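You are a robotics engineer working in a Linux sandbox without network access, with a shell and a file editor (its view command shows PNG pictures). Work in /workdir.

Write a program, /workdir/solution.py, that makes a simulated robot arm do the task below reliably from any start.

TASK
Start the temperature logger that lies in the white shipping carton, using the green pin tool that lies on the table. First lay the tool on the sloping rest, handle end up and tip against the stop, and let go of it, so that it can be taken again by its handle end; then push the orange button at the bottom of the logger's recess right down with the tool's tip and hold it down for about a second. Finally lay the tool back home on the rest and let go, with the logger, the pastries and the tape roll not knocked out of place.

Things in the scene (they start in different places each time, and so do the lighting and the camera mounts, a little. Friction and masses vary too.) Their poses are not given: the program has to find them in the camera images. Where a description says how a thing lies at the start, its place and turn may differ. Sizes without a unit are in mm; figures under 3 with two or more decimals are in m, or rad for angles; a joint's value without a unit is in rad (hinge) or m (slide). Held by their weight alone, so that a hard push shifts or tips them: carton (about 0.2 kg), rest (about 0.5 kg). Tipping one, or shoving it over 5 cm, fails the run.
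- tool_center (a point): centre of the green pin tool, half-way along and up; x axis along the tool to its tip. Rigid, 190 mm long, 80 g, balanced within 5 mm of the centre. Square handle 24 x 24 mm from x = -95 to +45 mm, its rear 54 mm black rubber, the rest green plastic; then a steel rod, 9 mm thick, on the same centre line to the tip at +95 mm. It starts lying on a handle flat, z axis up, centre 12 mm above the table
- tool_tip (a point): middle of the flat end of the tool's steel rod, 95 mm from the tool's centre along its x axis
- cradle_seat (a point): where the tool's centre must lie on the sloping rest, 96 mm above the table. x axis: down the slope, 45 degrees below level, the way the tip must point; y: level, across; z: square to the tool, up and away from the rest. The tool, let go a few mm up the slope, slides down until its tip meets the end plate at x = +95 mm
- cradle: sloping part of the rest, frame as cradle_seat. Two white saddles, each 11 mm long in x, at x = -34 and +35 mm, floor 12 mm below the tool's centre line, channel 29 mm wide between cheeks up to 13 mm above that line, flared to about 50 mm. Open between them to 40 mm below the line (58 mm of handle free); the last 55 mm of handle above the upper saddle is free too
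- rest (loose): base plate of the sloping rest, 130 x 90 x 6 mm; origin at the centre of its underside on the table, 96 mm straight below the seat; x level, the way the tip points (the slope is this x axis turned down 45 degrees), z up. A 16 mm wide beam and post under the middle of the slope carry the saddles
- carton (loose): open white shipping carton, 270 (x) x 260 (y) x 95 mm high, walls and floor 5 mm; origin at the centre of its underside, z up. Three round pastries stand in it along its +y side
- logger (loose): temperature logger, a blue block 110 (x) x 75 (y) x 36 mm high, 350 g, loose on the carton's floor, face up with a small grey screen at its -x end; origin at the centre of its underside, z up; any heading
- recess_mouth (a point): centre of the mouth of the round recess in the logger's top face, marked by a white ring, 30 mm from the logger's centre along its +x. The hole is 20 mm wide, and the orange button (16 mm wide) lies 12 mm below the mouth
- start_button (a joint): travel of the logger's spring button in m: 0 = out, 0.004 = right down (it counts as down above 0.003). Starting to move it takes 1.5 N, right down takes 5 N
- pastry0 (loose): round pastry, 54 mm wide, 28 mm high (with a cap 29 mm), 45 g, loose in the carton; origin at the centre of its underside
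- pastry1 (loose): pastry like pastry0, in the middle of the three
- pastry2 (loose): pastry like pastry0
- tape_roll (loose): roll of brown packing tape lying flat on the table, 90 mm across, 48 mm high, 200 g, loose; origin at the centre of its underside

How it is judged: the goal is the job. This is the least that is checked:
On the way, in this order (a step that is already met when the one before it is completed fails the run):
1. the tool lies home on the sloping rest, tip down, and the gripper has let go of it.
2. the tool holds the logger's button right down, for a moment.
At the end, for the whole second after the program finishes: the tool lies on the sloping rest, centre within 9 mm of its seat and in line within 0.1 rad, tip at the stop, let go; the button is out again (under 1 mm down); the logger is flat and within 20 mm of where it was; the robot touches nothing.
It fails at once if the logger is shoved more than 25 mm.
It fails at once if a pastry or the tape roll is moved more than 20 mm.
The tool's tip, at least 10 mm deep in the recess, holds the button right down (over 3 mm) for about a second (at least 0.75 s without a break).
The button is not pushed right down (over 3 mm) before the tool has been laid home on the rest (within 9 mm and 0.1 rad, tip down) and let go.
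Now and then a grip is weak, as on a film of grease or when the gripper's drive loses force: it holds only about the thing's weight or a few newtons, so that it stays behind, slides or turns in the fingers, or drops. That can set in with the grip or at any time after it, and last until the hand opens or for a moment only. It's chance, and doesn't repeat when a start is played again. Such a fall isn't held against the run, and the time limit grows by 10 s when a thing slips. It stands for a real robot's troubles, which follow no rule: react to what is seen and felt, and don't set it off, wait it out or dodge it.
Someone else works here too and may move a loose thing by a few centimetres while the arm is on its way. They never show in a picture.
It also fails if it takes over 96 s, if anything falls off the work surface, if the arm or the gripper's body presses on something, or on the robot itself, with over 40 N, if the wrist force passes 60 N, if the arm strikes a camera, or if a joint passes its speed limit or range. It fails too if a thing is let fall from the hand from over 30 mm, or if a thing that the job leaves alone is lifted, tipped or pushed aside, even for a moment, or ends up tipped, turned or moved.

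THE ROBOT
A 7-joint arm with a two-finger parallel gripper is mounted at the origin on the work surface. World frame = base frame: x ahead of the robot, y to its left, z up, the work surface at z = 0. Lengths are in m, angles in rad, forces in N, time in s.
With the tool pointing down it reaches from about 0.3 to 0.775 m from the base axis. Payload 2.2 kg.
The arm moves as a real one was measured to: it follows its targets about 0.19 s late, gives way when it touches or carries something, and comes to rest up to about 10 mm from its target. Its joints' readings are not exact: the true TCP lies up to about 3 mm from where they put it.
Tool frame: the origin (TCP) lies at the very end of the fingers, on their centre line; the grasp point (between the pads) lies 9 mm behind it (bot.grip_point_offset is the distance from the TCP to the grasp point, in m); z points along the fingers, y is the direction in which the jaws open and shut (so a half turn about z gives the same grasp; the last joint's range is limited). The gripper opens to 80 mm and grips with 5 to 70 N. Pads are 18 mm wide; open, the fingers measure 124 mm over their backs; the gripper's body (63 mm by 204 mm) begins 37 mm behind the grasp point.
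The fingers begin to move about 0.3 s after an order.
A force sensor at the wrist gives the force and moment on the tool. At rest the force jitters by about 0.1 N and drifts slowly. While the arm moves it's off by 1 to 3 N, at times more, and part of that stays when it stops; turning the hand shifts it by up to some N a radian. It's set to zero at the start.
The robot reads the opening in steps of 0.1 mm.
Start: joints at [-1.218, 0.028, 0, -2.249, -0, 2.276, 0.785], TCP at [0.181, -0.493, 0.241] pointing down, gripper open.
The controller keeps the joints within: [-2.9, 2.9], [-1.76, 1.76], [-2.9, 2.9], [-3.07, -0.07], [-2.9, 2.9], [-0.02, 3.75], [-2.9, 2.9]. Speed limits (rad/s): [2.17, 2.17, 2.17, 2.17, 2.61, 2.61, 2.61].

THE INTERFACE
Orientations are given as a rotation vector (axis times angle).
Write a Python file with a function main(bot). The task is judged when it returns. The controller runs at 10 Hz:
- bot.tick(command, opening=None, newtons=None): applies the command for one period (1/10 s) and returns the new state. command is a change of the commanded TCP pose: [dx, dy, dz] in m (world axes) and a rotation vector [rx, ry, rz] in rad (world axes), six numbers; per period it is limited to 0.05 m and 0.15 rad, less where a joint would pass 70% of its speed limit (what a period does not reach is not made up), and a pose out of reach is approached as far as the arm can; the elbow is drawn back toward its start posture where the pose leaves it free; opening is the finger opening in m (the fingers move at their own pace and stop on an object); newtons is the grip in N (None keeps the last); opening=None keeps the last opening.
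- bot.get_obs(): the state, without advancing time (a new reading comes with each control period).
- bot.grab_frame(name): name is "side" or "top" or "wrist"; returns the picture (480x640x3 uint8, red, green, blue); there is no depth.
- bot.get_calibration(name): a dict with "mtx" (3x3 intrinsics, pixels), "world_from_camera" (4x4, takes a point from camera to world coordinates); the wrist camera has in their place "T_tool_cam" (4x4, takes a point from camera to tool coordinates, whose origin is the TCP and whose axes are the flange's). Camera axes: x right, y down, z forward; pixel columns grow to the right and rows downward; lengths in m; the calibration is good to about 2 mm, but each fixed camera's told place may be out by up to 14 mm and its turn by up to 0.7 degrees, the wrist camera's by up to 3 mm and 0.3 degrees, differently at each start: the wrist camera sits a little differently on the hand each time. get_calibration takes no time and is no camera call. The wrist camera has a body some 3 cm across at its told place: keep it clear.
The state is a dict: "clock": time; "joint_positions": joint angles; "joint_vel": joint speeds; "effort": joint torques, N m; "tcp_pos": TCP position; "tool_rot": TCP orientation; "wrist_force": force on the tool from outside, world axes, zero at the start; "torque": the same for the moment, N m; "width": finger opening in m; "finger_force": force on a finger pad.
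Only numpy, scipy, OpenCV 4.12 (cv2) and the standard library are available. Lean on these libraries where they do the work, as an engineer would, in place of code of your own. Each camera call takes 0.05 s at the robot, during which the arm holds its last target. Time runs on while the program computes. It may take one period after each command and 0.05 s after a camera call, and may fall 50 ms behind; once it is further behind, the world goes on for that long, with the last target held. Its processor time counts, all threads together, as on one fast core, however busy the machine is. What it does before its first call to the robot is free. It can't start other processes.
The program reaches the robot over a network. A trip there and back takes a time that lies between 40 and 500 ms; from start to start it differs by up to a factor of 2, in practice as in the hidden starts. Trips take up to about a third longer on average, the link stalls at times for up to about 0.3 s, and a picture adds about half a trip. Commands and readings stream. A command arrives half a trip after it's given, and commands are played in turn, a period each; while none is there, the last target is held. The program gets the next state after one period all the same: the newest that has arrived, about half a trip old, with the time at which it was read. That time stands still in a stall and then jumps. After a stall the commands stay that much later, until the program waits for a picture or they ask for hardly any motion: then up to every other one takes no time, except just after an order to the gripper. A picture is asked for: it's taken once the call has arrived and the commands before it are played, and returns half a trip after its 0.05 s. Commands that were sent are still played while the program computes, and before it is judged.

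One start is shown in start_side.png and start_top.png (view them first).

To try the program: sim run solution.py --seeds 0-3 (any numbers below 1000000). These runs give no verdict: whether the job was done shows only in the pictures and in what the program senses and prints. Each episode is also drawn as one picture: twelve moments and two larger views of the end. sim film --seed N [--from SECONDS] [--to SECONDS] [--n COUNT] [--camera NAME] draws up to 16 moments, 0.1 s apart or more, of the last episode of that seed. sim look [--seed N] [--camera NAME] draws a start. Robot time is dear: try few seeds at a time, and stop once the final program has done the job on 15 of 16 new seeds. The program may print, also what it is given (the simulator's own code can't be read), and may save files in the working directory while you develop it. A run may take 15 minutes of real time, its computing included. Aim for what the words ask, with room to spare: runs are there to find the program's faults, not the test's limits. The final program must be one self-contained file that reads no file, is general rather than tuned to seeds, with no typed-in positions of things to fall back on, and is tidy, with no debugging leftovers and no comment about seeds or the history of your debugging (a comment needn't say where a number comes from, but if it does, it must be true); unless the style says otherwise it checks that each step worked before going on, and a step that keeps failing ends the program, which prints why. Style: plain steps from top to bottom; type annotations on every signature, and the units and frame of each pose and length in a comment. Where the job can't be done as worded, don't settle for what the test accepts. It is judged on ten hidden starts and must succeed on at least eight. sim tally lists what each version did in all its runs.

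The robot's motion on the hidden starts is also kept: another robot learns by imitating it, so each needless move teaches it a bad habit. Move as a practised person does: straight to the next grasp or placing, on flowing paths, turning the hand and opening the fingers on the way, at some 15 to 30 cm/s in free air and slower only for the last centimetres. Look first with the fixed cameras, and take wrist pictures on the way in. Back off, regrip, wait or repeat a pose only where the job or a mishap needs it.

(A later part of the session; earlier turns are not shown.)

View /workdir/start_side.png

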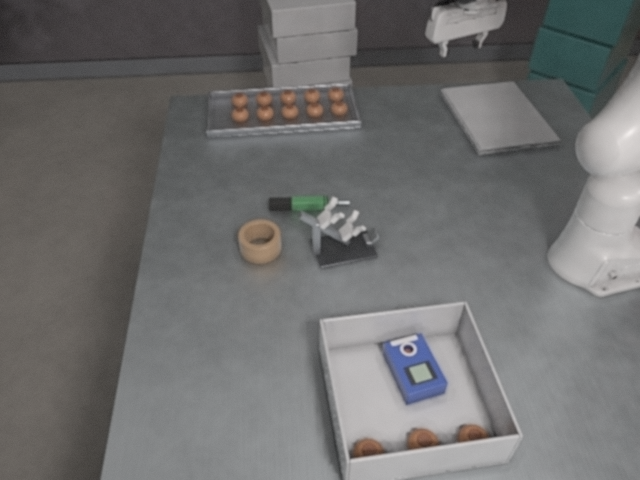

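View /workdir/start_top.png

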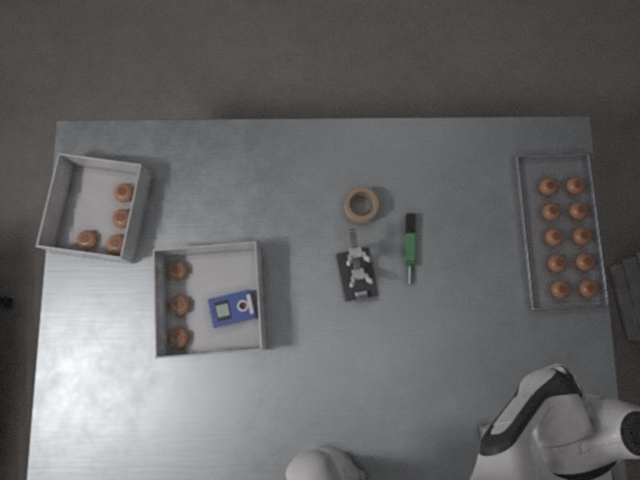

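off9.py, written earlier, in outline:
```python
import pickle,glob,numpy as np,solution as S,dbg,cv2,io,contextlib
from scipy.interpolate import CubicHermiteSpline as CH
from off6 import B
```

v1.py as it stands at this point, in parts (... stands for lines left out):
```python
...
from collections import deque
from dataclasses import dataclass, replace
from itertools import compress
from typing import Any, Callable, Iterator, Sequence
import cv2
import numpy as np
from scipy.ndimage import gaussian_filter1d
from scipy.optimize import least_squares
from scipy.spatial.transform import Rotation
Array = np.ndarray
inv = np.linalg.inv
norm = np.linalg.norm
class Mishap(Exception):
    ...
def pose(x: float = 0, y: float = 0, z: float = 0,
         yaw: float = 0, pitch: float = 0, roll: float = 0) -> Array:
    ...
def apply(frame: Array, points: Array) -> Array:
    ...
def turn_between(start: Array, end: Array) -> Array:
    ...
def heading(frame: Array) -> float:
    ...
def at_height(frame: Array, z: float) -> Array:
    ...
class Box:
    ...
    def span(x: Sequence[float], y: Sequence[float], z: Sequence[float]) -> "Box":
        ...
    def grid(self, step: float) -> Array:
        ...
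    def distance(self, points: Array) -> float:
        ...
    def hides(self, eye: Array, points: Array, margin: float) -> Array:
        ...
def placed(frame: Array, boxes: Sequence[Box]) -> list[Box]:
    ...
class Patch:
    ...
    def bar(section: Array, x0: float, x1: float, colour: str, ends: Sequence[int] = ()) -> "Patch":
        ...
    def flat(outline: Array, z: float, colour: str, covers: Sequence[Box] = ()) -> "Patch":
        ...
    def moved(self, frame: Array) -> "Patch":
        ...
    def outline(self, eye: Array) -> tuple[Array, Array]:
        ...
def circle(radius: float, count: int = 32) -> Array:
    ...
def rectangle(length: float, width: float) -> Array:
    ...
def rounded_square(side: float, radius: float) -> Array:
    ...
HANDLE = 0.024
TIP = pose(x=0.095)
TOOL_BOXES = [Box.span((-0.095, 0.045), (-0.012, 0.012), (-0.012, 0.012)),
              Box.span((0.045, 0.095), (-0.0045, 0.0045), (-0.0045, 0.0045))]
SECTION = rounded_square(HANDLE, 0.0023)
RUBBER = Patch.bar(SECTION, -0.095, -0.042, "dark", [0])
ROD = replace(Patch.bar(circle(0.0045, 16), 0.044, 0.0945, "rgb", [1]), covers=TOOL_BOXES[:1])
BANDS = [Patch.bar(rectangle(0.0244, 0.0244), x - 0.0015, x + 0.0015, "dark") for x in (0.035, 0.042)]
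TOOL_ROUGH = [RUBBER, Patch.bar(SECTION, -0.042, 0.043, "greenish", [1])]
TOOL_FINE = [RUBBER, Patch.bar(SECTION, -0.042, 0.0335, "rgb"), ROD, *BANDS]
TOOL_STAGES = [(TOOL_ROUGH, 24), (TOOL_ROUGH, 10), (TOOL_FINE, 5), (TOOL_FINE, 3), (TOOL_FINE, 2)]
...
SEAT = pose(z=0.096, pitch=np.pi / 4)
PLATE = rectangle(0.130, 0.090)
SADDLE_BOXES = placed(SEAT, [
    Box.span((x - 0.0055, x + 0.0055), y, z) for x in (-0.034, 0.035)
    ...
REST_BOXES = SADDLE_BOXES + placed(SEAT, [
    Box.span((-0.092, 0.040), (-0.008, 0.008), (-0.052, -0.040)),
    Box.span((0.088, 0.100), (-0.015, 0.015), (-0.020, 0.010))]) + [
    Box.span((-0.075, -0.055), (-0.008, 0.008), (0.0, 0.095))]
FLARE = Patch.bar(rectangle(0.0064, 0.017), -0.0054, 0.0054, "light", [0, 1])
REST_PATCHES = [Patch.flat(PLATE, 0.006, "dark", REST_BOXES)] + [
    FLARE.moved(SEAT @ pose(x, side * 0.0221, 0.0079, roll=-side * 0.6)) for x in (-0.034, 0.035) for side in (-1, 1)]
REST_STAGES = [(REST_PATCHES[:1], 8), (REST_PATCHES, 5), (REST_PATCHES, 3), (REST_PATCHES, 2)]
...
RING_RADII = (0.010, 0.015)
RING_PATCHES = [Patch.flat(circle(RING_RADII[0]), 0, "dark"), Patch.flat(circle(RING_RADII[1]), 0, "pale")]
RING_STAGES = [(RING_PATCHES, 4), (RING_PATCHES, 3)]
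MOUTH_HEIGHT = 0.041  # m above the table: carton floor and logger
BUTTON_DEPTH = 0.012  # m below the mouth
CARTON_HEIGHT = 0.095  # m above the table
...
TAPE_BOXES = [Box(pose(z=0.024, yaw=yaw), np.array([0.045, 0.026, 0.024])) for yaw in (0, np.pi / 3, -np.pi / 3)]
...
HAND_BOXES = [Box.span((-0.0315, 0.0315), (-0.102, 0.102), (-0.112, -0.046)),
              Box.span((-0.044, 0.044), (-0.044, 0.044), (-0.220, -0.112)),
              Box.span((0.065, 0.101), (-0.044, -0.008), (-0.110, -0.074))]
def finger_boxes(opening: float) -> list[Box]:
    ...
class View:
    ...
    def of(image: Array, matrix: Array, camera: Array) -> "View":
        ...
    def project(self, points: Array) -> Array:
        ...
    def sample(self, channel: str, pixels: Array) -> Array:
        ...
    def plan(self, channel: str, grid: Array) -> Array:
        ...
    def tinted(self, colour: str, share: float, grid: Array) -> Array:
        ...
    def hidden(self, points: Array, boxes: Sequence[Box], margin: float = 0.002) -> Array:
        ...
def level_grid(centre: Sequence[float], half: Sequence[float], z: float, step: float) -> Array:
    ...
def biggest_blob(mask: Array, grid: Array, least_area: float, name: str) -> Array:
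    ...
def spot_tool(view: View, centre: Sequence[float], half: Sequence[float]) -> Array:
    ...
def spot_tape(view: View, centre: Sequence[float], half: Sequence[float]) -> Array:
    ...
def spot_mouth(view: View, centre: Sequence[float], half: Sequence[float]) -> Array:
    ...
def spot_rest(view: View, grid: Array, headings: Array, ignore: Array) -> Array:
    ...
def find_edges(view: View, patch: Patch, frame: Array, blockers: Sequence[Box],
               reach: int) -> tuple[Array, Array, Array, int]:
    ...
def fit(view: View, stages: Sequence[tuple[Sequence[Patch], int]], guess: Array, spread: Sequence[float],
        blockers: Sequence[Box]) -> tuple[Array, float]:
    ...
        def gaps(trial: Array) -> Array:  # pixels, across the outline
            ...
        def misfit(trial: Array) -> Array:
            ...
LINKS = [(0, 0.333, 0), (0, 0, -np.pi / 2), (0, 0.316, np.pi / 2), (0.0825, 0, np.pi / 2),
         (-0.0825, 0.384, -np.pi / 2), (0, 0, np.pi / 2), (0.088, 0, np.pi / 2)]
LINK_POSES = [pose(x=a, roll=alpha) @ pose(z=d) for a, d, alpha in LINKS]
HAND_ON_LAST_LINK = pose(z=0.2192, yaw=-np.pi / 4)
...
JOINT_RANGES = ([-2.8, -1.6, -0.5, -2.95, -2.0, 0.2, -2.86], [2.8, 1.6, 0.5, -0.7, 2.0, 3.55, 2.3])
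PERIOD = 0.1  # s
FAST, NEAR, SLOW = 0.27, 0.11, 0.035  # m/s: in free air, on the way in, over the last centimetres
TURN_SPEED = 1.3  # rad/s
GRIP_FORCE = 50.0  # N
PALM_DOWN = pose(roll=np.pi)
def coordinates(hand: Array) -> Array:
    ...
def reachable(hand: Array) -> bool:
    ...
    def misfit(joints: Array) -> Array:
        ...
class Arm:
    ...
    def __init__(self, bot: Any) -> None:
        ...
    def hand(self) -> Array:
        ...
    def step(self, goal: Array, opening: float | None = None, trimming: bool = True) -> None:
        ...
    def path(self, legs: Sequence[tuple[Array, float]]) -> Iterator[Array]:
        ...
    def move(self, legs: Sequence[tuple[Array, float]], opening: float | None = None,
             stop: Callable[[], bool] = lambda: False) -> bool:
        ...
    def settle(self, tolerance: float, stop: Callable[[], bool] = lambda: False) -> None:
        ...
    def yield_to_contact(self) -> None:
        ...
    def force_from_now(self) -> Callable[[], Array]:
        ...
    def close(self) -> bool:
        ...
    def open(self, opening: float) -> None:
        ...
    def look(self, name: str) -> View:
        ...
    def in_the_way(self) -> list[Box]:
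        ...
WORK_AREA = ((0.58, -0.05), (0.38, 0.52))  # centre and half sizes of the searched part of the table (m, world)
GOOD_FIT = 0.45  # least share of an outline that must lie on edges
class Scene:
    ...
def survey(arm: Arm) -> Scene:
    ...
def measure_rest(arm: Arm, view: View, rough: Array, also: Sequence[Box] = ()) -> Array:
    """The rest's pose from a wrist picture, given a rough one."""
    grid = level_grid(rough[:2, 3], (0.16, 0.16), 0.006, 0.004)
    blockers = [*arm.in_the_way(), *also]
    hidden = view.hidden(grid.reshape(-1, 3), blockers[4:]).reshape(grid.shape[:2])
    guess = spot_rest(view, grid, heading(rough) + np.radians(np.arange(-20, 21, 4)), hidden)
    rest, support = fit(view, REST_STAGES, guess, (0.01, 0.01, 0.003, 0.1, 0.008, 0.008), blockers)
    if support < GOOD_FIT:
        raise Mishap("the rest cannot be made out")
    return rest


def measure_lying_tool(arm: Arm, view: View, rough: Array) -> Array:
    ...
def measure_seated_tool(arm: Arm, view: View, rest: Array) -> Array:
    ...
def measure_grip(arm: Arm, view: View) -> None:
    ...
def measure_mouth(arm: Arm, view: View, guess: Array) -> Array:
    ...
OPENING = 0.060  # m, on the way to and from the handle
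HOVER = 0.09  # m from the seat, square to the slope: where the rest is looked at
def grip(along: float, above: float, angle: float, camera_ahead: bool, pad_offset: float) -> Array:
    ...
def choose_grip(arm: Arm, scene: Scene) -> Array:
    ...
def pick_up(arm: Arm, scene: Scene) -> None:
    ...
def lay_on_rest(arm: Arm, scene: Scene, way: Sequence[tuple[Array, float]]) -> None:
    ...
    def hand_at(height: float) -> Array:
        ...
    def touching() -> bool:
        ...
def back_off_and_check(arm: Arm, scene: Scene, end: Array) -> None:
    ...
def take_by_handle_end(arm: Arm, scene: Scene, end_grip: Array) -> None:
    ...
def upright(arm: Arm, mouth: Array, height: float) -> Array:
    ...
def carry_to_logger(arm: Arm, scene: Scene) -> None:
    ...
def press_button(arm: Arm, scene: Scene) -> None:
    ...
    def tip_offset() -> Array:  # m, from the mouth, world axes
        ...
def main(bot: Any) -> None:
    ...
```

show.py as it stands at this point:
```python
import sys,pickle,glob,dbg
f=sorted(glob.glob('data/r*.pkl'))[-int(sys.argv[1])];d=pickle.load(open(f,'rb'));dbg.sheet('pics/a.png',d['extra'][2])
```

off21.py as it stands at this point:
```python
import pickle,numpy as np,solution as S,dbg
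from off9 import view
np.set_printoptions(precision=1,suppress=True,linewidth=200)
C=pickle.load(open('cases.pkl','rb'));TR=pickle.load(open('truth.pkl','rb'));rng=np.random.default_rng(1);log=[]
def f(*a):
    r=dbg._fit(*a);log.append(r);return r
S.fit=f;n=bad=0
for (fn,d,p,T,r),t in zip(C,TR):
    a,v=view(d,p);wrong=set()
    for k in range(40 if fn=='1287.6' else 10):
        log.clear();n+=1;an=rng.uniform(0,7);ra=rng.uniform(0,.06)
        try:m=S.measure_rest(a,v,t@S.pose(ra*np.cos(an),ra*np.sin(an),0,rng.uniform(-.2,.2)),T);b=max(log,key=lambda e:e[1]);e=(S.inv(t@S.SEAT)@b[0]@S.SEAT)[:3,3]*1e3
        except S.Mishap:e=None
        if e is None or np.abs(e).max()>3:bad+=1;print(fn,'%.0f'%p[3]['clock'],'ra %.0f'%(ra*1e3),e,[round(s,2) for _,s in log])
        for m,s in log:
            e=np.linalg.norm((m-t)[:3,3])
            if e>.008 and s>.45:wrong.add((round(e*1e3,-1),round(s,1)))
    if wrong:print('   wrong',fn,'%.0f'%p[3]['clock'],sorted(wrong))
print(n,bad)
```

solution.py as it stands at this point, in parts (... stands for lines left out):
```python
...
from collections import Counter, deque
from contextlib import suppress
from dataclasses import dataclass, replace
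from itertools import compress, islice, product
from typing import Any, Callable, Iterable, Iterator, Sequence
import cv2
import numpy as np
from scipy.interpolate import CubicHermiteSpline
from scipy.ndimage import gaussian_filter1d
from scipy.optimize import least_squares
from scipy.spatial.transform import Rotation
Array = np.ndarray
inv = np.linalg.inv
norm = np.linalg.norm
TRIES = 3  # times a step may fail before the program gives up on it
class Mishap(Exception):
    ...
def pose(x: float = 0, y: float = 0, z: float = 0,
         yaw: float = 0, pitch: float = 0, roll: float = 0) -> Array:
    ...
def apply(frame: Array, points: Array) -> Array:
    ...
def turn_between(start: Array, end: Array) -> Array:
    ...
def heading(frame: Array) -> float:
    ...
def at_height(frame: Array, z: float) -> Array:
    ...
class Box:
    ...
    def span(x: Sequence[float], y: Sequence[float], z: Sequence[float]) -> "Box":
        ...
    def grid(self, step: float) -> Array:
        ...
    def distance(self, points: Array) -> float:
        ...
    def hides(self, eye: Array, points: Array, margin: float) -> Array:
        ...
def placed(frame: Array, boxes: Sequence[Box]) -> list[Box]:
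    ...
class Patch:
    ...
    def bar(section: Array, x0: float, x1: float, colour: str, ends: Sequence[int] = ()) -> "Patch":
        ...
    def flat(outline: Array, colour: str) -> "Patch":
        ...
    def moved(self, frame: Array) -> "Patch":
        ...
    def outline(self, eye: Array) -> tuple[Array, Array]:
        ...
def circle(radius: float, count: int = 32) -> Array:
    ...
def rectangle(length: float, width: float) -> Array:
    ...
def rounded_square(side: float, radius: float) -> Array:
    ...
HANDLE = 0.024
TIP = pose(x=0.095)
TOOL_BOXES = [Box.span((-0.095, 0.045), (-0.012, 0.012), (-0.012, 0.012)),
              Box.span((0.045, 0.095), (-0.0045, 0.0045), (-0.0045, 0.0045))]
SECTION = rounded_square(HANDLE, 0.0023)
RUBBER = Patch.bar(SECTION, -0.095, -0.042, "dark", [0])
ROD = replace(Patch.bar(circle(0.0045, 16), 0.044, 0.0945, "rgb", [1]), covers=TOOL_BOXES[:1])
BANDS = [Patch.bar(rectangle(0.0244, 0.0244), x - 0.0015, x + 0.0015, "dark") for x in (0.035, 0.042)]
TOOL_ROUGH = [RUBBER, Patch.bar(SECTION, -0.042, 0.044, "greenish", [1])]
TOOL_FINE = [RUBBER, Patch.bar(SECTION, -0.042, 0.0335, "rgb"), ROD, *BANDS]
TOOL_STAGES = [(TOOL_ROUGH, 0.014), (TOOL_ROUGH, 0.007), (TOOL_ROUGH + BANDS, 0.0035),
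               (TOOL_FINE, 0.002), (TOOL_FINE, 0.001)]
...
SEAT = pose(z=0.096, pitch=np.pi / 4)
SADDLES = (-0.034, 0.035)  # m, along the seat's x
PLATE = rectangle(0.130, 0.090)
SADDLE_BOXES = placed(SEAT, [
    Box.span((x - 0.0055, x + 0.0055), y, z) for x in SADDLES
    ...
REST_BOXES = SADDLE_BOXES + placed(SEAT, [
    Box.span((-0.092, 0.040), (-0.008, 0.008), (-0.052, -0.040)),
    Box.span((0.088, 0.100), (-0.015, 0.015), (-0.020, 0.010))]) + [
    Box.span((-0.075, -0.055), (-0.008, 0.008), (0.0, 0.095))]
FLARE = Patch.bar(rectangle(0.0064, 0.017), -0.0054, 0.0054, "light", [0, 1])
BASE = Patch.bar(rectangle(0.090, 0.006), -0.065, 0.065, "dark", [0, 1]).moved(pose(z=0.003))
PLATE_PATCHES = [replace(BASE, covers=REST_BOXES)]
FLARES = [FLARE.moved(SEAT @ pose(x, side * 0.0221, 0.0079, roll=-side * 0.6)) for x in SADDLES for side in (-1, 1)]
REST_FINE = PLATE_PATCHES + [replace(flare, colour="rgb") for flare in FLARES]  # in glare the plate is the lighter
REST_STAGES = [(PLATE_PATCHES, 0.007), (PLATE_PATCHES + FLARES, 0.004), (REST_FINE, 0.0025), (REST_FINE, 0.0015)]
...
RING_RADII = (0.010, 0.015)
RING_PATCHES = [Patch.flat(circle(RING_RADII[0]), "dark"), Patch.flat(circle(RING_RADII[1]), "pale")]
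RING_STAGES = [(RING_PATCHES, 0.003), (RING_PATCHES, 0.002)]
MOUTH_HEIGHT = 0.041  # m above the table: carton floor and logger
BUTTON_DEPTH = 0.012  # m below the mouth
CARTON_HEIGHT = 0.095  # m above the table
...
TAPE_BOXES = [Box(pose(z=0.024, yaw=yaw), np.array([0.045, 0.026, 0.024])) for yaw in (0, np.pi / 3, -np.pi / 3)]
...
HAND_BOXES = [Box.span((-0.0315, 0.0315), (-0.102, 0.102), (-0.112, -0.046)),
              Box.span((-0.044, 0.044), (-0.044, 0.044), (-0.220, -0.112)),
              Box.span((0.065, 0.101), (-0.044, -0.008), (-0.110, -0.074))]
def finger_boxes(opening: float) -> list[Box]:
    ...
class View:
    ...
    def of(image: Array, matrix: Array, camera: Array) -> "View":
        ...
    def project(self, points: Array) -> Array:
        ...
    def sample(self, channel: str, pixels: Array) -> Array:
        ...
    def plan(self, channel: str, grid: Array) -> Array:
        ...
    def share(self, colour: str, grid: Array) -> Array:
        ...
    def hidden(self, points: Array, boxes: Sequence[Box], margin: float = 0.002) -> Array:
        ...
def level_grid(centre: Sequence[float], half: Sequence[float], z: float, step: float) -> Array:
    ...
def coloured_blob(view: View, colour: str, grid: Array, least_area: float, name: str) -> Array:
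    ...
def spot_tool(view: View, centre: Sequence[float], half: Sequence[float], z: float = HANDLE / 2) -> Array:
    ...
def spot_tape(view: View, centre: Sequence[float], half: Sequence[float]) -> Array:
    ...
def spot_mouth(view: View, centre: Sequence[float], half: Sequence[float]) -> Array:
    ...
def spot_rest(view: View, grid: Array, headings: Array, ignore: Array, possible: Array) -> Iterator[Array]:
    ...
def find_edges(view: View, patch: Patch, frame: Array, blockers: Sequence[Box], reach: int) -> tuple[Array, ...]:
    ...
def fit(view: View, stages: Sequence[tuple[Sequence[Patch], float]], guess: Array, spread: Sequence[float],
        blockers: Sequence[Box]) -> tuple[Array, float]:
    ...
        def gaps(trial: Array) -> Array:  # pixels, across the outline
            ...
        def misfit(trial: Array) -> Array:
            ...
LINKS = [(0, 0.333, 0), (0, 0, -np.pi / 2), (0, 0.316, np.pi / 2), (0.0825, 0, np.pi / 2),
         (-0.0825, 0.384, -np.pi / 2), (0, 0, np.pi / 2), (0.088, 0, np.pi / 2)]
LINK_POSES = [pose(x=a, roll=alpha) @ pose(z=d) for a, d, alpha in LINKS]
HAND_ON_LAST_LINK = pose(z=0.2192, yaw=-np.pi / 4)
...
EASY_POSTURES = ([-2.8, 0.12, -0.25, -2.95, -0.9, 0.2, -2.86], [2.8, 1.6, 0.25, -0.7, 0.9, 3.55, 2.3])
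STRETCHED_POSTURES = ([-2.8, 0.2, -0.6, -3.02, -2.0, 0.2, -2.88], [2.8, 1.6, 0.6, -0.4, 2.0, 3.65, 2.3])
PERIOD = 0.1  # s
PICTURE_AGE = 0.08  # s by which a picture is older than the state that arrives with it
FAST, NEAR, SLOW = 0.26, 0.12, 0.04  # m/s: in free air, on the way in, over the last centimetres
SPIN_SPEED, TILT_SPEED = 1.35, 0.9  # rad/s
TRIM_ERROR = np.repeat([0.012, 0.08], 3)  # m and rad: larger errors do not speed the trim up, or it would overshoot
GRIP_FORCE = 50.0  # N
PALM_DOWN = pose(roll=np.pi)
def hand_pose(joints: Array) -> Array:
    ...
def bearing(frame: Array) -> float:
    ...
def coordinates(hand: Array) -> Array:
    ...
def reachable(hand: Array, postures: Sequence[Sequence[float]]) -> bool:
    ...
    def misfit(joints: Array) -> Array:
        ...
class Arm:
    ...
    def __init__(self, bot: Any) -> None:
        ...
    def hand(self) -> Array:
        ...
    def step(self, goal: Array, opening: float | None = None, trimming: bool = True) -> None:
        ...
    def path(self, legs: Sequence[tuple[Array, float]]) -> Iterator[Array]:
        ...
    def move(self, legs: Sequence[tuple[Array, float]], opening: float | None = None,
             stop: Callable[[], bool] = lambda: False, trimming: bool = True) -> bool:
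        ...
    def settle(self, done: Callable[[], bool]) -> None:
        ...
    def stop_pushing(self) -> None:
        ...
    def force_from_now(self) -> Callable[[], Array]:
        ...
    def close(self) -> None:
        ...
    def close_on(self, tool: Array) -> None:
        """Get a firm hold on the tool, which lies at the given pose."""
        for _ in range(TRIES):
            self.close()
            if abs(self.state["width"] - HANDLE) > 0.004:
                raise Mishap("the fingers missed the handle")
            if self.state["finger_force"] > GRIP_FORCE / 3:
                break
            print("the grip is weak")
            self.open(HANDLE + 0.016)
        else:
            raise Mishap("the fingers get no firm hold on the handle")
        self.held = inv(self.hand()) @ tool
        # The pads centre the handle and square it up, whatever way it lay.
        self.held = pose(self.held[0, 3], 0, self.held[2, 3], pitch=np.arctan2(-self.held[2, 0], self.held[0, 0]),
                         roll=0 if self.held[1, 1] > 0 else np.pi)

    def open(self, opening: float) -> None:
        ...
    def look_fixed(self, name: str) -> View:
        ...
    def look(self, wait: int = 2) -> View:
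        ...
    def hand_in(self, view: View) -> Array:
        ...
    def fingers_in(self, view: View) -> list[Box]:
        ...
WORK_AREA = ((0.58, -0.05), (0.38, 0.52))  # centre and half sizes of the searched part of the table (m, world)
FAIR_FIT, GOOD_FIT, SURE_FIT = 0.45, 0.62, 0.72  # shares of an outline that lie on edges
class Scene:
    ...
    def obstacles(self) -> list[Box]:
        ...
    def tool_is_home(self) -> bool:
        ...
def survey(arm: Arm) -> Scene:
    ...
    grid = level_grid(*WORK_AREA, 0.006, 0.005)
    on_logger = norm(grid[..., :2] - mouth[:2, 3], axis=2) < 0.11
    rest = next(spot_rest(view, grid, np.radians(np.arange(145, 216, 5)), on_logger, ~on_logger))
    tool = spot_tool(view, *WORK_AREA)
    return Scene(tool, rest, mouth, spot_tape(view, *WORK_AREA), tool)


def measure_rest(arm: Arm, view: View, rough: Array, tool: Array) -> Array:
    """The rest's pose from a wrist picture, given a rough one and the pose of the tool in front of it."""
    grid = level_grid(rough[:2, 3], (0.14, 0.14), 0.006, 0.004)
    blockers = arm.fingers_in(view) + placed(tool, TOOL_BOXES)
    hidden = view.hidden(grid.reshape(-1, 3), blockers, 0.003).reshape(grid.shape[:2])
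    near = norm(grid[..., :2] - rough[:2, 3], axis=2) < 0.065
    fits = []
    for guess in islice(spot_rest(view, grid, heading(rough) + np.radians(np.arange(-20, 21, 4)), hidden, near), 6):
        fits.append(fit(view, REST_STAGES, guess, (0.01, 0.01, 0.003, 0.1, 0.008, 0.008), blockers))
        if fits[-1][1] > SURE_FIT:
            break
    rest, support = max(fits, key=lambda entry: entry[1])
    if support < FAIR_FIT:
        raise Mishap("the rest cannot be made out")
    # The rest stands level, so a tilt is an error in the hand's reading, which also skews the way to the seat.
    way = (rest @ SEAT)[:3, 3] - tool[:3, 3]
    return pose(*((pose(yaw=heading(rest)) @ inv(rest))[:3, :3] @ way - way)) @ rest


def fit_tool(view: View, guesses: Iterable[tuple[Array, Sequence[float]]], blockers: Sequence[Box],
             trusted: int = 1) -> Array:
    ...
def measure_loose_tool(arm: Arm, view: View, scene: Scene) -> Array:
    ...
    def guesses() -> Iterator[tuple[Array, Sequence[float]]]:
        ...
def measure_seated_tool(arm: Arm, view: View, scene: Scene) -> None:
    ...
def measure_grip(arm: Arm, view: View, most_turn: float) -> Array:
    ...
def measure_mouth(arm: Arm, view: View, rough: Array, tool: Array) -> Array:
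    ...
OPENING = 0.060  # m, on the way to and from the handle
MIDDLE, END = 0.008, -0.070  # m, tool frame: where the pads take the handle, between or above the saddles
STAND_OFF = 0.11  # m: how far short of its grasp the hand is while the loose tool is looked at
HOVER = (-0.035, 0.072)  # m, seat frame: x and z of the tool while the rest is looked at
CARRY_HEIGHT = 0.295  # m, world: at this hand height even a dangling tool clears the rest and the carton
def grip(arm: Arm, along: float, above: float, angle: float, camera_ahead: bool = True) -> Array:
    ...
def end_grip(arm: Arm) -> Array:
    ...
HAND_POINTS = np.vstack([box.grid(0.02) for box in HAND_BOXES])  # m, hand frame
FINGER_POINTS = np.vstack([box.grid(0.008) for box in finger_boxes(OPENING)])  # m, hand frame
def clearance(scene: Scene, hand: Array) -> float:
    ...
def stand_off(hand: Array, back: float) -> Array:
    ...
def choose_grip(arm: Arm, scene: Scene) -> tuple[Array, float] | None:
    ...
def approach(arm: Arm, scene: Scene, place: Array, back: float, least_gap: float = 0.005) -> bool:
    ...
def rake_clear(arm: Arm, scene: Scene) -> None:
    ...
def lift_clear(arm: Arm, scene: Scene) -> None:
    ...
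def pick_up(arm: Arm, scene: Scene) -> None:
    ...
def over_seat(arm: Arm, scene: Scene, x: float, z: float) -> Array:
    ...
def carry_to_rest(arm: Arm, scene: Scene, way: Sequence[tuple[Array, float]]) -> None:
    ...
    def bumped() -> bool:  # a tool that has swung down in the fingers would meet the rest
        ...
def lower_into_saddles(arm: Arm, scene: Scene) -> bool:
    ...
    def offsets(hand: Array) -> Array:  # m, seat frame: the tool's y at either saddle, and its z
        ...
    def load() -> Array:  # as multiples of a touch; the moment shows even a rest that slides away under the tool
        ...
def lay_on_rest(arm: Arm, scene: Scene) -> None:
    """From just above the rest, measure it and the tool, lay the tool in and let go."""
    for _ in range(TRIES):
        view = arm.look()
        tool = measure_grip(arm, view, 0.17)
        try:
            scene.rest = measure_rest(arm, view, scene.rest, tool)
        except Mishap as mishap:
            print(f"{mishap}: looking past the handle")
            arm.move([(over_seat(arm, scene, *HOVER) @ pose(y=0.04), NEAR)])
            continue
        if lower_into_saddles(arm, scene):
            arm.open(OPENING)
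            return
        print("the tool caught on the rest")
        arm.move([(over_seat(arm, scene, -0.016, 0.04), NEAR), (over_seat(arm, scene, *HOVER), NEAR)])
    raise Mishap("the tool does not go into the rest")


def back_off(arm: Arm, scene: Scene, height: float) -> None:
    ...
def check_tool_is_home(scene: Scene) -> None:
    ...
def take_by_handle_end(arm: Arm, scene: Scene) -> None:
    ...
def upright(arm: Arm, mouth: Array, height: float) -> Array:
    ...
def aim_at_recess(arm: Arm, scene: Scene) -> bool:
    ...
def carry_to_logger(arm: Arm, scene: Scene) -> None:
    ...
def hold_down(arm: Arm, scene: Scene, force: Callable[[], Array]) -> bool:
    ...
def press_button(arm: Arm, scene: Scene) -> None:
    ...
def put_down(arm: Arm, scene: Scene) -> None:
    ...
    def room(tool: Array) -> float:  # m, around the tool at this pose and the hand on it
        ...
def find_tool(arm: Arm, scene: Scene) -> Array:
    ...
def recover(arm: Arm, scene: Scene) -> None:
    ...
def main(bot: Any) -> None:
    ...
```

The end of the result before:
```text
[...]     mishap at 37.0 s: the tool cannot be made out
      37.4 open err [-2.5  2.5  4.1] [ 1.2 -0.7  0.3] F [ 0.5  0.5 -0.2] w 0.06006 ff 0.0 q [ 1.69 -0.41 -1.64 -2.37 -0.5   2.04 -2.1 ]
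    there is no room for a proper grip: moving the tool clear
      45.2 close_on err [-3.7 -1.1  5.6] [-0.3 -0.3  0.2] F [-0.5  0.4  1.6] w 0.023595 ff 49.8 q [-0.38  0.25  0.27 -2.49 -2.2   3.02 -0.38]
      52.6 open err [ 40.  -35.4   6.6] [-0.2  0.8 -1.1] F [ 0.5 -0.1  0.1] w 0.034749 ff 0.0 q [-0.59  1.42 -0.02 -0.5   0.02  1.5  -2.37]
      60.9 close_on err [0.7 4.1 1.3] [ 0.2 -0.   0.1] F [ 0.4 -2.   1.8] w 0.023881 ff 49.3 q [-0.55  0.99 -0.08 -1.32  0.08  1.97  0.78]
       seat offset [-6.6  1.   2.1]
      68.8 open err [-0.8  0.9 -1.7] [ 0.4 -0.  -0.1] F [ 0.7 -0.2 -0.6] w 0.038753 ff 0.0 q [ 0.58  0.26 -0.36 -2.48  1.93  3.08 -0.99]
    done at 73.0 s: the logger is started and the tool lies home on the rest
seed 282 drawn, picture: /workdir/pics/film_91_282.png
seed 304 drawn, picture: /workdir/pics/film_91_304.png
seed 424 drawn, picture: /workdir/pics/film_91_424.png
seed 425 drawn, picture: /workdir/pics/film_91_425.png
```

```bash
cd /workdir && sim film --seed 282 --from 33.5 --to 37.2 --n 16 --camera wrist; sed -n '/seed 282/,$p' o.txt | grep -v -E 'fit ring' | sed -n 1,75p | cut -c1-140 | grep -v -E 'sup 0\.[0-2]'; python an15.py | tail -9
```

View /workdir/pics/part_10_282.png

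```text
picture: /workdir/pics/part_10_282.png
seed 282: ran (74.48 s, 5.47 s of it while the program computed)
  peaks (forces smoothed over 0.04 s; joint_speed as a share of its limit): {'wrist_N': 10.53, 'joint_speed': 0.7}; upsets: ['pin_tool was m
  printed:
    0.0 pick_up
    0.0 approach
       fit tool pos [ 582.9 -395.9    4.9] ypr [144.7   0.3   0. ] d [ 2.4  0.4 -7.1] [-0.1  0.3  0. ] sup 0.86
      7.0 close_on err [ 0.1  4.7 -1.7] [0.6 0.1 0.4] F [-0.8 -0.7  3.2] w 0.023881 ff 49.4 q [-0.63  1.15  0.04 -1.02 -0.04  1.83  0.82]
    7.0 carry_to_rest
    10.1 lay_on_rest
       fit tool pos [405.   22.6 176.4] ypr [-168.4   44.8    1.3] d [-3.4 -1.3  3.7] [1.7 0.1 0.4] sup 0.8
       held [11.9  1.  -5.3] -70.3 tip [-80.1   1.4  23. ]
       fit rest pos [447.1  15.2  -1.6] ypr [-170.    -0.1    0.7] d [ 0.   0.8 -1.6] [-0.  -0.1  0.7] sup 0.73
    10.7 lower_into_saddles
       seat offset [-7.2  1.6 -0.4]
      14.3 open err [-1.4 -1.3  5.8] [-0.1  0.2 -0.2] F [0.8 0.  0.3] w 0.034606000000000005 ff 0.0 q [ 2.33 -0.39 -2.21 -2.75  0.65  3.51 -
    14.3 back_off
       fit rest pos [447.9  10.9  -2.9] ypr [-170.3    0.2    0.1] d [-4.2  2.7 -2.9] [-8.2  0.2  0.1] sup 0.66
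       fit rest pos [457.7  12.9  -0.8] ypr [-169.7   -0.2    0.7] d [ 2.4  2.7 -0.8] [-7.7 -0.2  0.7] sup 0.41
       fit rest pos [470.8  28.6   1.3] ypr [-150.1   -0.     0. ] d [ 0.  -0.5  1.3] [-0.1 -0.   0. ] sup 0.39
       fit tool pos [447.3  12.3  93.1] ypr [-168.4   45.2    1.6] d [ 0.  -1.4 -0.1] [ 1.3 -0.   0.2] sup 0.83
    18.4 take_by_handle_end
      20.6 close_on err [-1.6 -0.1  1.1] [-0.8  0.4 -0.8] F [-0.2 -0.1  0.9] w 0.023452 ff 49.6 q [ 2.07 -0.63 -1.97 -2.17 -0.69  2.04 -2.01
       fit tool pos [435.8  11.9 118.1] ypr [-170.2   45.1    0.3] d [-0.5  0.2 -0.2] [-0.6 -0.1  0.3] sup 0.81
       held [-62.2  -1.   -6. ] 30.6 tip [ 85.3   0.8 132.3]
    21.5 carry_to_logger
       fit tool pos [619.2 200.  218.4] ypr [156.4  87.4 -42.5] d [0.9 0.1 0. ] [-0.   0.7  0. ] sup 0.79
       held [-63.1  -1.1  -6.8] 30.0 tip [ 84.8   0.8 133.6]
    25.3 press_button
       fit tool pos [652.3 206.8 150.9] ypr [  86.9   89.3 -110.1] d [ 0.2 -0.  -0. ] [0.  0.1 0.1] sup 0.78
       held [-63.2  -1.   -6.8] 29.9 tip [ 84.7   0.8 133.8]
    29.0 carry_to_rest
    31.9 lay_on_rest
       fit tool pos [414.8   3.7 174.7] ypr [-168.8   42.4    2.7] d [-1.   0.  -0.1] [ 0.1 -0.7  0.1] sup 0.83
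       held [-62.3  -1.   -5.9] 30.6 tip [ 85.2   0.6 132.4]
       fit rest pos [446.7   5.   -0.7] ypr [-170.3    0.2    0.2] d [ 1.5  1.6 -0.7] [-0.   0.2  0.2] sup 0.45
       fit rest pos [424.1   1.4   0.9] ypr [-170.7   -0.     0.4] d [0.1 1.5 0.9] [-0.4 -0.   0.4] sup 0.52
       fit rest pos [450.2   5.4  -0.5] ypr [-170.7    0.1   -0. ] d [10.  -6.1 -0.5] [11.6  0.1 -0. ] sup 0.43
       fit rest pos [467.5  11.1  -0.2] ypr [-167.8    0.     0.1] d [ 0.4 -0.3 -0.2] [2.5 0.  0.1] sup 0.38
    32.6 lower_into_saddles
       seat offset [-11.5  -1.3   2.6]
      35.7 open err [-0.9 -1.2  1.6] [-0.5  0.1  0.3] F [0.6 0.8 0. ] w 0.038467 ff 0.1 q [ 2.   -0.55 -1.94 -2.24 -0.62  2.08 -2.04]
    35.7 back_off
       fit rest pos [447.9   9.3  -2.9] ypr [-169.9   -0.2    1. ] d [-3.6  1.5 -2.9] [-3.2 -0.2  1. ] sup 0.76
      !! 37.0 back_off: the tool cannot be made out
    mishap at 37.0 s: the tool cannot be made out
    37.0 recover
      37.4 open err [-2.5  2.5  4.1] [ 1.2 -0.7  0.3] F [ 0.5  0.5 -0.2] w 0.06006 ff 0.0 q [ 1.69 -0.41 -1.64 -2.37 -0.5   2.04 -2.1 ]
    38.4 find_tool
       fit tool pos [407.   10.4  12. ] ypr [-165.9    0.    -0. ] d [ 1.5 -2.9 -0. ] [-0.  0. -0.] sup 0.57
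       fit tool pos [407.7   9.6  17.5] ypr [-165.8    1.7    0.8] d [ 0.8 -2.2  2.5] [0.1 1.7 0.8] sup 0.55
       fit tool pos [408.4  10.3  13.7] ypr [14.   0.4  0. ] d [ 0.1  2.8 -1.3] [-0.2  0.4  0. ] sup 0.53
       fit tool pos [408.3   3.8  48.6] ypr [-170.3   37.4   11.2] d [-2.3  1.3  5.1] [-3.9 20.2 12.6] sup 0.79
       fit tool pos [407.1   6.6  47.2] ypr [15.  11.8  5.5] d [-1.   1.7  4. ] [ 0.7 -5.4  5.3] sup 0.45
       fit tool pos [411.8   7.7  40.6] ypr [ 10.7 -21.8   1.1] d [ 4.1  1.6 -3.9] [-3.3 -4.6  0.1] sup 0.35
       fit tool pos [408.    2.9  60.2] ypr [-171.    40.5    7.1] d [  7.9  -0.6 -14.3] [-3.8  0.4 10.3] sup 0.82
       fit tool pos [402.1   6.   46. ] ypr [ 10.4 -50.8   4.2] d [-20.8   5.  -21.9] [ -2.3 -10.7   1.9] sup 0.34
       fit tool pos [403.   -2.5 110. ] ypr [-169.9   59.7    5. ] d [-8.7  1.5  5.7] [-2.  -3.3  8.5] sup 0.45
    38.8 pick_up
    there is no room for a proper grip: moving the tool clear
    38.8 approach
3139.8 end open noise 0.04 22:0 19:-1 16:-1 13:1 10:2 7:2 5:2 4:4 3:3 3:2 2:0
3141.5 mid open noise 0.04 14:0 13:-1 13:-1 13:-1 13:0 13:-1 12:-2 11:-1 9:1 7:-2 5:0 3:0 3:-1 2:0
3141.5 end look noise 0.03 21:-1 20:0 18:1 15:1 13:66 11:32 10:22 10:15 10:9 10:0 12:-3
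3141.5 end open noise 0.05 20:2 16:0 12:0 8:-1 6:-1 3:-1 1:-2 -0:-3 -0:-2
3339.2 mid look noise 0.03 16:6 15:7 14:7 13:11 12:10 11:10 9:9 7:8 4:9 2:6 2:10 2:10 2:3 4:0
3339.2 mid look noise 0.04 13:-30 3:-32 -2:22 -5:36 -6:56 -8:67 -10:69 -11:13 -10:-66 -6:-57
3339.2 mid reco noise 0.03 22:2 20:3 18:13 16:12 14:15 10:14 9:13 9:6 11:4
3339.2 mid sett noise 0.04 8:0 7:0 6:1 5:-1 5:-1 5:0 4:0 4:0 4:3 4:0 4:1 4:-1 4:-1 4:-4
3339.2 mid open noise 0.04 17:0 17:1 16:1 16:1 16:2 14:1 12:0 10:1 7:1 4:1 2:8 2:10 2:8 2:8
Traceback (most recent call last):
  File "/workdir/an15.py", line 20, in <module>
    o=L[j][3];rows.append([(S.inv(seat)@S.hand_pose(o['joint_positions'])@held)[2,3]*1e3,o['wrist_force']@seat[:3,2],*(o['torque']@seat[:3,:3])])
      ~^^^
IndexError: list index out of range
```

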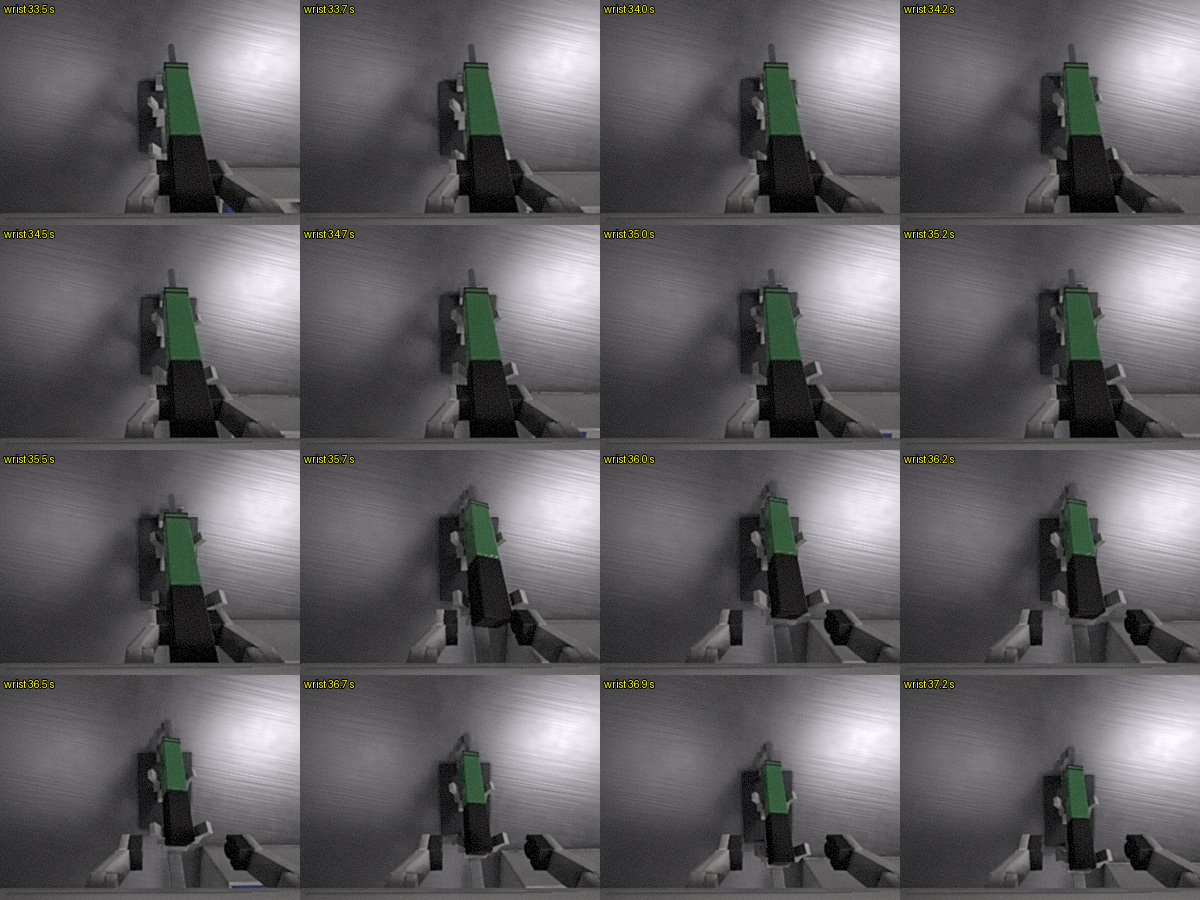

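```bash
cd /workdir && python - <<'E'
s=open('solution.py').read()
old=s[s.index("        fits.append(fit(view, REST_STAGES, guess"):s.index("    rest, support = max(fits")]
new='''        rest, support = fit(view, REST_STAGES, guess, (0.01, 0.01, 0.003, 0.1, 0.008, 0.008), blockers)
        moved = norm(rest[:2, 3] - rough[:2, 3]) > 0.01  # which takes more evidence to believe
        fits.append((rest, support - 0.15 * moved))
        if support > SURE_FIT:
            break
'''
s=s.replace(old,new)
open('solution.py','w').write(s)
E
sed -i 's/b=max(log,key=lambda e:e\[1\]);e=(S.inv(t@S.SEAT)@b\[0\]@S.SEAT)/b=min(log,key=lambda e:np.linalg.norm((e[0]-m)[:3,3])-e[1]*1e-3);e=(S.inv(t@S.SEAT)@b[0]@S.SEAT)/' off21.py; python off21.py | grep -v -e ' fit ' -e '^0201.2 30' |cut -c1-150
cat > off27.py <<'E'
import pickle,glob,numpy as np,solution as S,dbg
from off9 import view
for f in sorted(glob.glob('data/r*.pkl'))[-4:]:
  d=pickle.load(open(f,'rb'))
  if d['log'][-1][3]['clock']<70:continue
  p=[p for p in d['pics'] if 32<p[3]['clock']<33][0];a,v=view(d,p);T=S.fit_tool(v,[(a.hand_in(v)@S.inv(S.end_grip(a))@S.pose(x=-.005),(0.01, 0.002, 0.005, 0.015, 0.1, 0.01))],a.fingers_in(v))
  for y in(.0109,.008,.013):
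    try:print('->',S.measure_rest(a,v,S.pose(.4479,y,0,np.radians(-170.3)),T)[:3,3])
    except S.Mishap as e:print('->',e)
  dbg.sheet('pics/a.png',dbg.FITS[1:2])
E
python off27.py | grep -v -E 'sup 0\.[0-3]'
```

View /workdir/pics/a.png

```text
8959.9 52 ra 54 None [0.39, 0.28, 0.25, 0.16, 0.23, 0.29]
9547.8 31 ra 46 None [0.56, 0.22, 0.2, 0.4, 0.2, 0.28]
9547.8 31 ra 35 None [0.6, 0.18, 0.09, 0.21, 0.21, 0.3]
9547.8 31 ra 28 None [0.6, 0.18, 0.14, 0.22, 0.2, 0.18]
9547.8 31 ra 13 None [0.6, 0.18, 0.21, 0.19, 0.14, 0.0]
9547.8 31 ra 59 None [0.58, 0.12, 0.22, 0.28, 0.18, 0.0]
9547.8 31 ra 41 None [0.58, 0.14, 0.35, 0.2, 0.23, 0.0]
1262.6 11 ra 31 [-19.8  -0.4 -14. ] [0.57, 0.23, 0.6, 0.13, 0.53, 0.15]
1262.6 11 ra 52 [ 0.6 -0.2  3.9] [0.64, 0.23, 0.15, 0.3, 0.2, 0.15]
1262.6 11 ra 34 [ 0.5 -0.3  4.9] [0.61, 0.23, 0.2, 0.18, 0.32, 0.15]
1262.6 11 ra 10 [ 0.6 -0.2  3.8] [0.64, 0.23, 0.15, 0.21, 0.1, 0.27]
   wrong 1262.6 11 [(np.float64(20.0), 0.5)]
1287.6 17 ra 52 None [0.27, 0.21, 0.24, 0.03, 0.13, 0.13]
870 22
   fit tool pos [414.9   3.7 174.8] ypr [-168.8   42.4    2.4] d [4.8 0.3 2.3] [-0.5 -0.5  0.3] sup 0.84
   fit rest pos [446.8   5.1  -0.5] ypr [-170.3    0.2    0.3] d [ 1.3  1.6 -0.5] [-0.   0.2  0.3] sup 0.51
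   fit rest pos [467.7  11.2  -0.4] ypr [-167.7    0.1    0.1] d [ 0.1 -0.3 -0.4] [2.6 0.1 0.1] sup 0.43
-> [ 0.447  0.005 -0.001]
   fit rest pos [446.4   7.1   1. ] ypr [-168.1    0.     0.3] d [ 5.6 -0.1  1. ] [2.2 0.  0.3] sup 0.63
   fit rest pos [424.5   1.3   0.4] ypr [-170.6   -0.    -0. ] d [-0.2  2.8  0.4] [-0.3 -0.  -0. ] sup 0.41
-> [0.446 0.008 0.001]
   fit rest pos [446.1   4.8  -0.8] ypr [-170.3    0.1    0.1] d [ 1.8 -0.1 -0.8] [-0.   0.1  0.1] sup 0.53
   fit rest pos [461.5   7.3  -1. ] ypr [-170.4    0.1   -0.1] d [ 2.6  1.3 -1. ] [-0.1  0.1 -0.1] sup 0.49
-> [ 0.446  0.005 -0.001]
```

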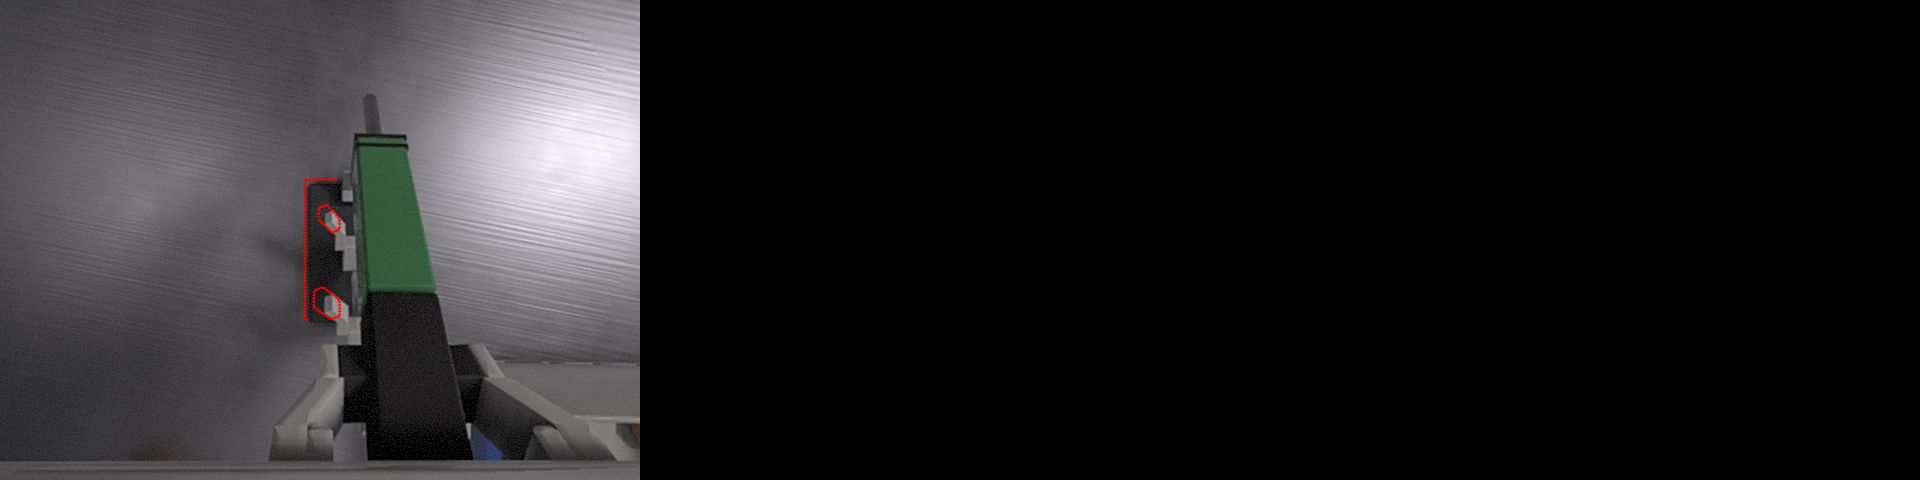

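```bash
cd /workdir && python - <<'E'
s=open('solution.py').read()
s=s.replace('''def measure_rest(arm: Arm, view: View, rough: Array, tool: Array) -> Array:''','''def measure_rest(arm: Arm, view: View, rough: Array, tool: Array, least_support: float = FAIR_FIT) -> Array:''')
old=s[s.index("        fits.append((rest, support - 0.15"):s.index('        raise Mishap("the rest cannot be made out")')]
new='''        fits.append((support - 0.15 * moved, support, rest))
        if support > SURE_FIT:
            break
    merit, support, rest = max(fits, key=lambda entry: entry[0])
    if merit < FAIR_FIT or support < least_support:
'''
s=s.replace(old,new)
s=s.replace('''    for _ in range(TRIES):
        view = arm.look()
        tool = measure_grip(arm, view, 0.17)
        try:
            scene.rest = measure_rest(arm, view, scene.rest, tool)''','''    for attempt in range(TRIES):
        view = arm.look()
        tool = measure_grip(arm, view, 0.17)
        try:
            scene.rest = measure_rest(arm, view, scene.rest, tool, FAIR_FIT if attempt else GOOD_FIT)''')
open('solution.py','w').write(s)
E
awk 'length>120' solution.py; sed -n '/^def measure_rest/,/^def fit_tool/p;/^def lower_into/,/^def back_off/p' solution.py; sim run solution.py --seeds 428-431 | grep -v drawn
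```

```text
def measure_rest(arm: Arm, view: View, rough: Array, tool: Array, least_support: float = FAIR_FIT) -> Array:
    """The rest's pose from a wrist picture, given a rough one and the pose of the tool in front of it."""
    grid = level_grid(rough[:2, 3], (0.14, 0.14), 0.006, 0.004)
    blockers = arm.fingers_in(view) + placed(tool, TOOL_BOXES)
    hidden = view.hidden(grid.reshape(-1, 3), blockers, 0.003).reshape(grid.shape[:2])
    near = norm(grid[..., :2] - rough[:2, 3], axis=2) < 0.065
    fits = []
    for guess in islice(spot_rest(view, grid, heading(rough) + np.radians(np.arange(-20, 21, 4)), hidden, near), 6):
        rest, support = fit(view, REST_STAGES, guess, (0.01, 0.01, 0.003, 0.1, 0.008, 0.008), blockers)
        moved = norm(rest[:2, 3] - rough[:2, 3]) > 0.01  # which takes more evidence to believe
        fits.append((support - 0.15 * moved, support, rest))
        if support > SURE_FIT:
            break
    merit, support, rest = max(fits, key=lambda entry: entry[0])
    if merit < FAIR_FIT or support < least_support:
        raise Mishap("the rest cannot be made out")
    # The rest stands level, so a tilt is an error in the hand's reading, which also skews the way to the seat.
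    way = (rest @ SEAT)[:3, 3] - tool[:3, 3]
    return pose(*((pose(yaw=heading(rest)) @ inv(rest))[:3, :3] @ way - way)) @ rest


def fit_tool(view: View, guesses: Iterable[tuple[Array, Sequence[float]]], blockers: Sequence[Box],
def lower_into_saddles(arm: Arm, scene: Scene) -> bool:
    """Lower the tool between the saddles' cheeks; False if it catches on one.

    It stays short of the stop, so that the tip cannot land or wedge on that, and slides home when let go.
    """
    def offsets(hand: Array) -> Array:  # m, seat frame: the tool's y at either saddle, and its z
        points = apply(inv(seat) @ hand @ arm.held, np.outer(SADDLES, [1, 0, 0]))
        return np.r_[points[:, 1], points[:, 2].mean()]

    def load() -> Array:  # as multiples of a touch; the moment shows even a rest that slides away under the tool
        return np.array([arm.state["wrist_force"] @ seat[:3, 2] / 1.6, -arm.state["torque"] @ seat[:3, 1] / 0.12])

    seat = scene.rest @ SEAT
    path = arm.path([(over_seat(arm, scene, x, z), speed) for x, z, speed in [
        (-0.016, 0.040, NEAR), (-0.015, 0.026, NEAR * 0.5), (-0.014, 0.010, SLOW * 0.7), (-0.007, 0, SLOW)]])
    goal, now = next(path), offsets(arm.hand())
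    free_loads = deque([load()], maxlen=4)
    for count in range(50):
        arm.step(goal)
        before, now = now, offsets(arm.hand())
        touch = max(load() - np.mean(free_loads, axis=0))
        if now[2] > 0.019 and touch < 2.5:
            free_loads.append(load())
        elif touch > 1:
            arm.stop_pushing()
            return now[2] < 0.007 and before[2] < 0.011  # any higher, it is not the floor that pushes back
        if now[2] < 0.004:
            return True
        # Just above the cheeks, the tool waits briefly unless it is in line and staying so.
        in_line = np.abs([now[:2], (now + 3 * (now - before))[:2]]).max() < 0.002
        if in_line or count > 26 or not 0.014 < offsets(goal)[2] < 0.018:
            goal = next(path, goal)
    return False


def lay_on_rest(arm: Arm, scene: Scene) -> None:
    """From just above the rest, measure it and the tool, lay the tool in and let go."""
    for attempt in range(TRIES):
        view = arm.look()
        tool = measure_grip(arm, view, 0.17)
        try:
            scene.rest = measure_rest(arm, view, scene.rest, tool, FAIR_FIT if attempt else GOOD_FIT)
        except Mishap as mishap:
            print(f"{mishap}: looking past the handle")
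            arm.move([(over_seat(arm, scene, *HOVER) @ pose(y=0.04), NEAR)])
            continue
        if lower_into_saddles(arm, scene):
            arm.open(OPENING)
            return
        print("the tool caught on the rest")
        arm.move([(over_seat(arm, scene, -0.016, 0.04), NEAR), (over_seat(arm, scene, *HOVER), NEAR)])
    raise Mishap("the tool does not go into the rest")


def back_off(arm: Arm, scene: Scene, height: float) -> None:
seed 428: ran (35.08 s, 1.34 s of it while the program computed)
  peaks (forces smoothed over 0.04 s; joint_speed as a share of its limit): {'wrist_N': 8.48, 'joint_speed': 0.58}
  printed:
    the rest cannot be made out: looking past the handle
    done at 33.6 s: the logger is started and the tool lies home on the rest
seed 429: ran (36.0 s, 1.18 s of it while the program computed)
  peaks (forces smoothed over 0.04 s; joint_speed as a share of its limit): {'wrist_N': 9.14, 'joint_speed': 0.7}
  printed:
    done at 34.5 s: the logger is started and the tool lies home on the rest
seed 430: ran (35.03 s, 1.14 s of it while the program computed)
  peaks (forces smoothed over 0.04 s; joint_speed as a share of its limit): {'wrist_N': 8.28, 'joint_speed': 0.69}; upsets: ['pin_tool was moved 17 mm at 3.3 s']
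  printed:
    done at 33.6 s: the logger is started and the tool lies home on the rest
seed 431: ran (34.34 s, 0.82 s of it while the program computed)
  peaks (forces smoothed over 0.04 s; joint_speed as a share of its limit): {'wrist_N': 8.06, 'joint_speed': 0.63}
  printed:
    done at 32.9 s: the logger is started and the tool lies home on the rest
4 run
```

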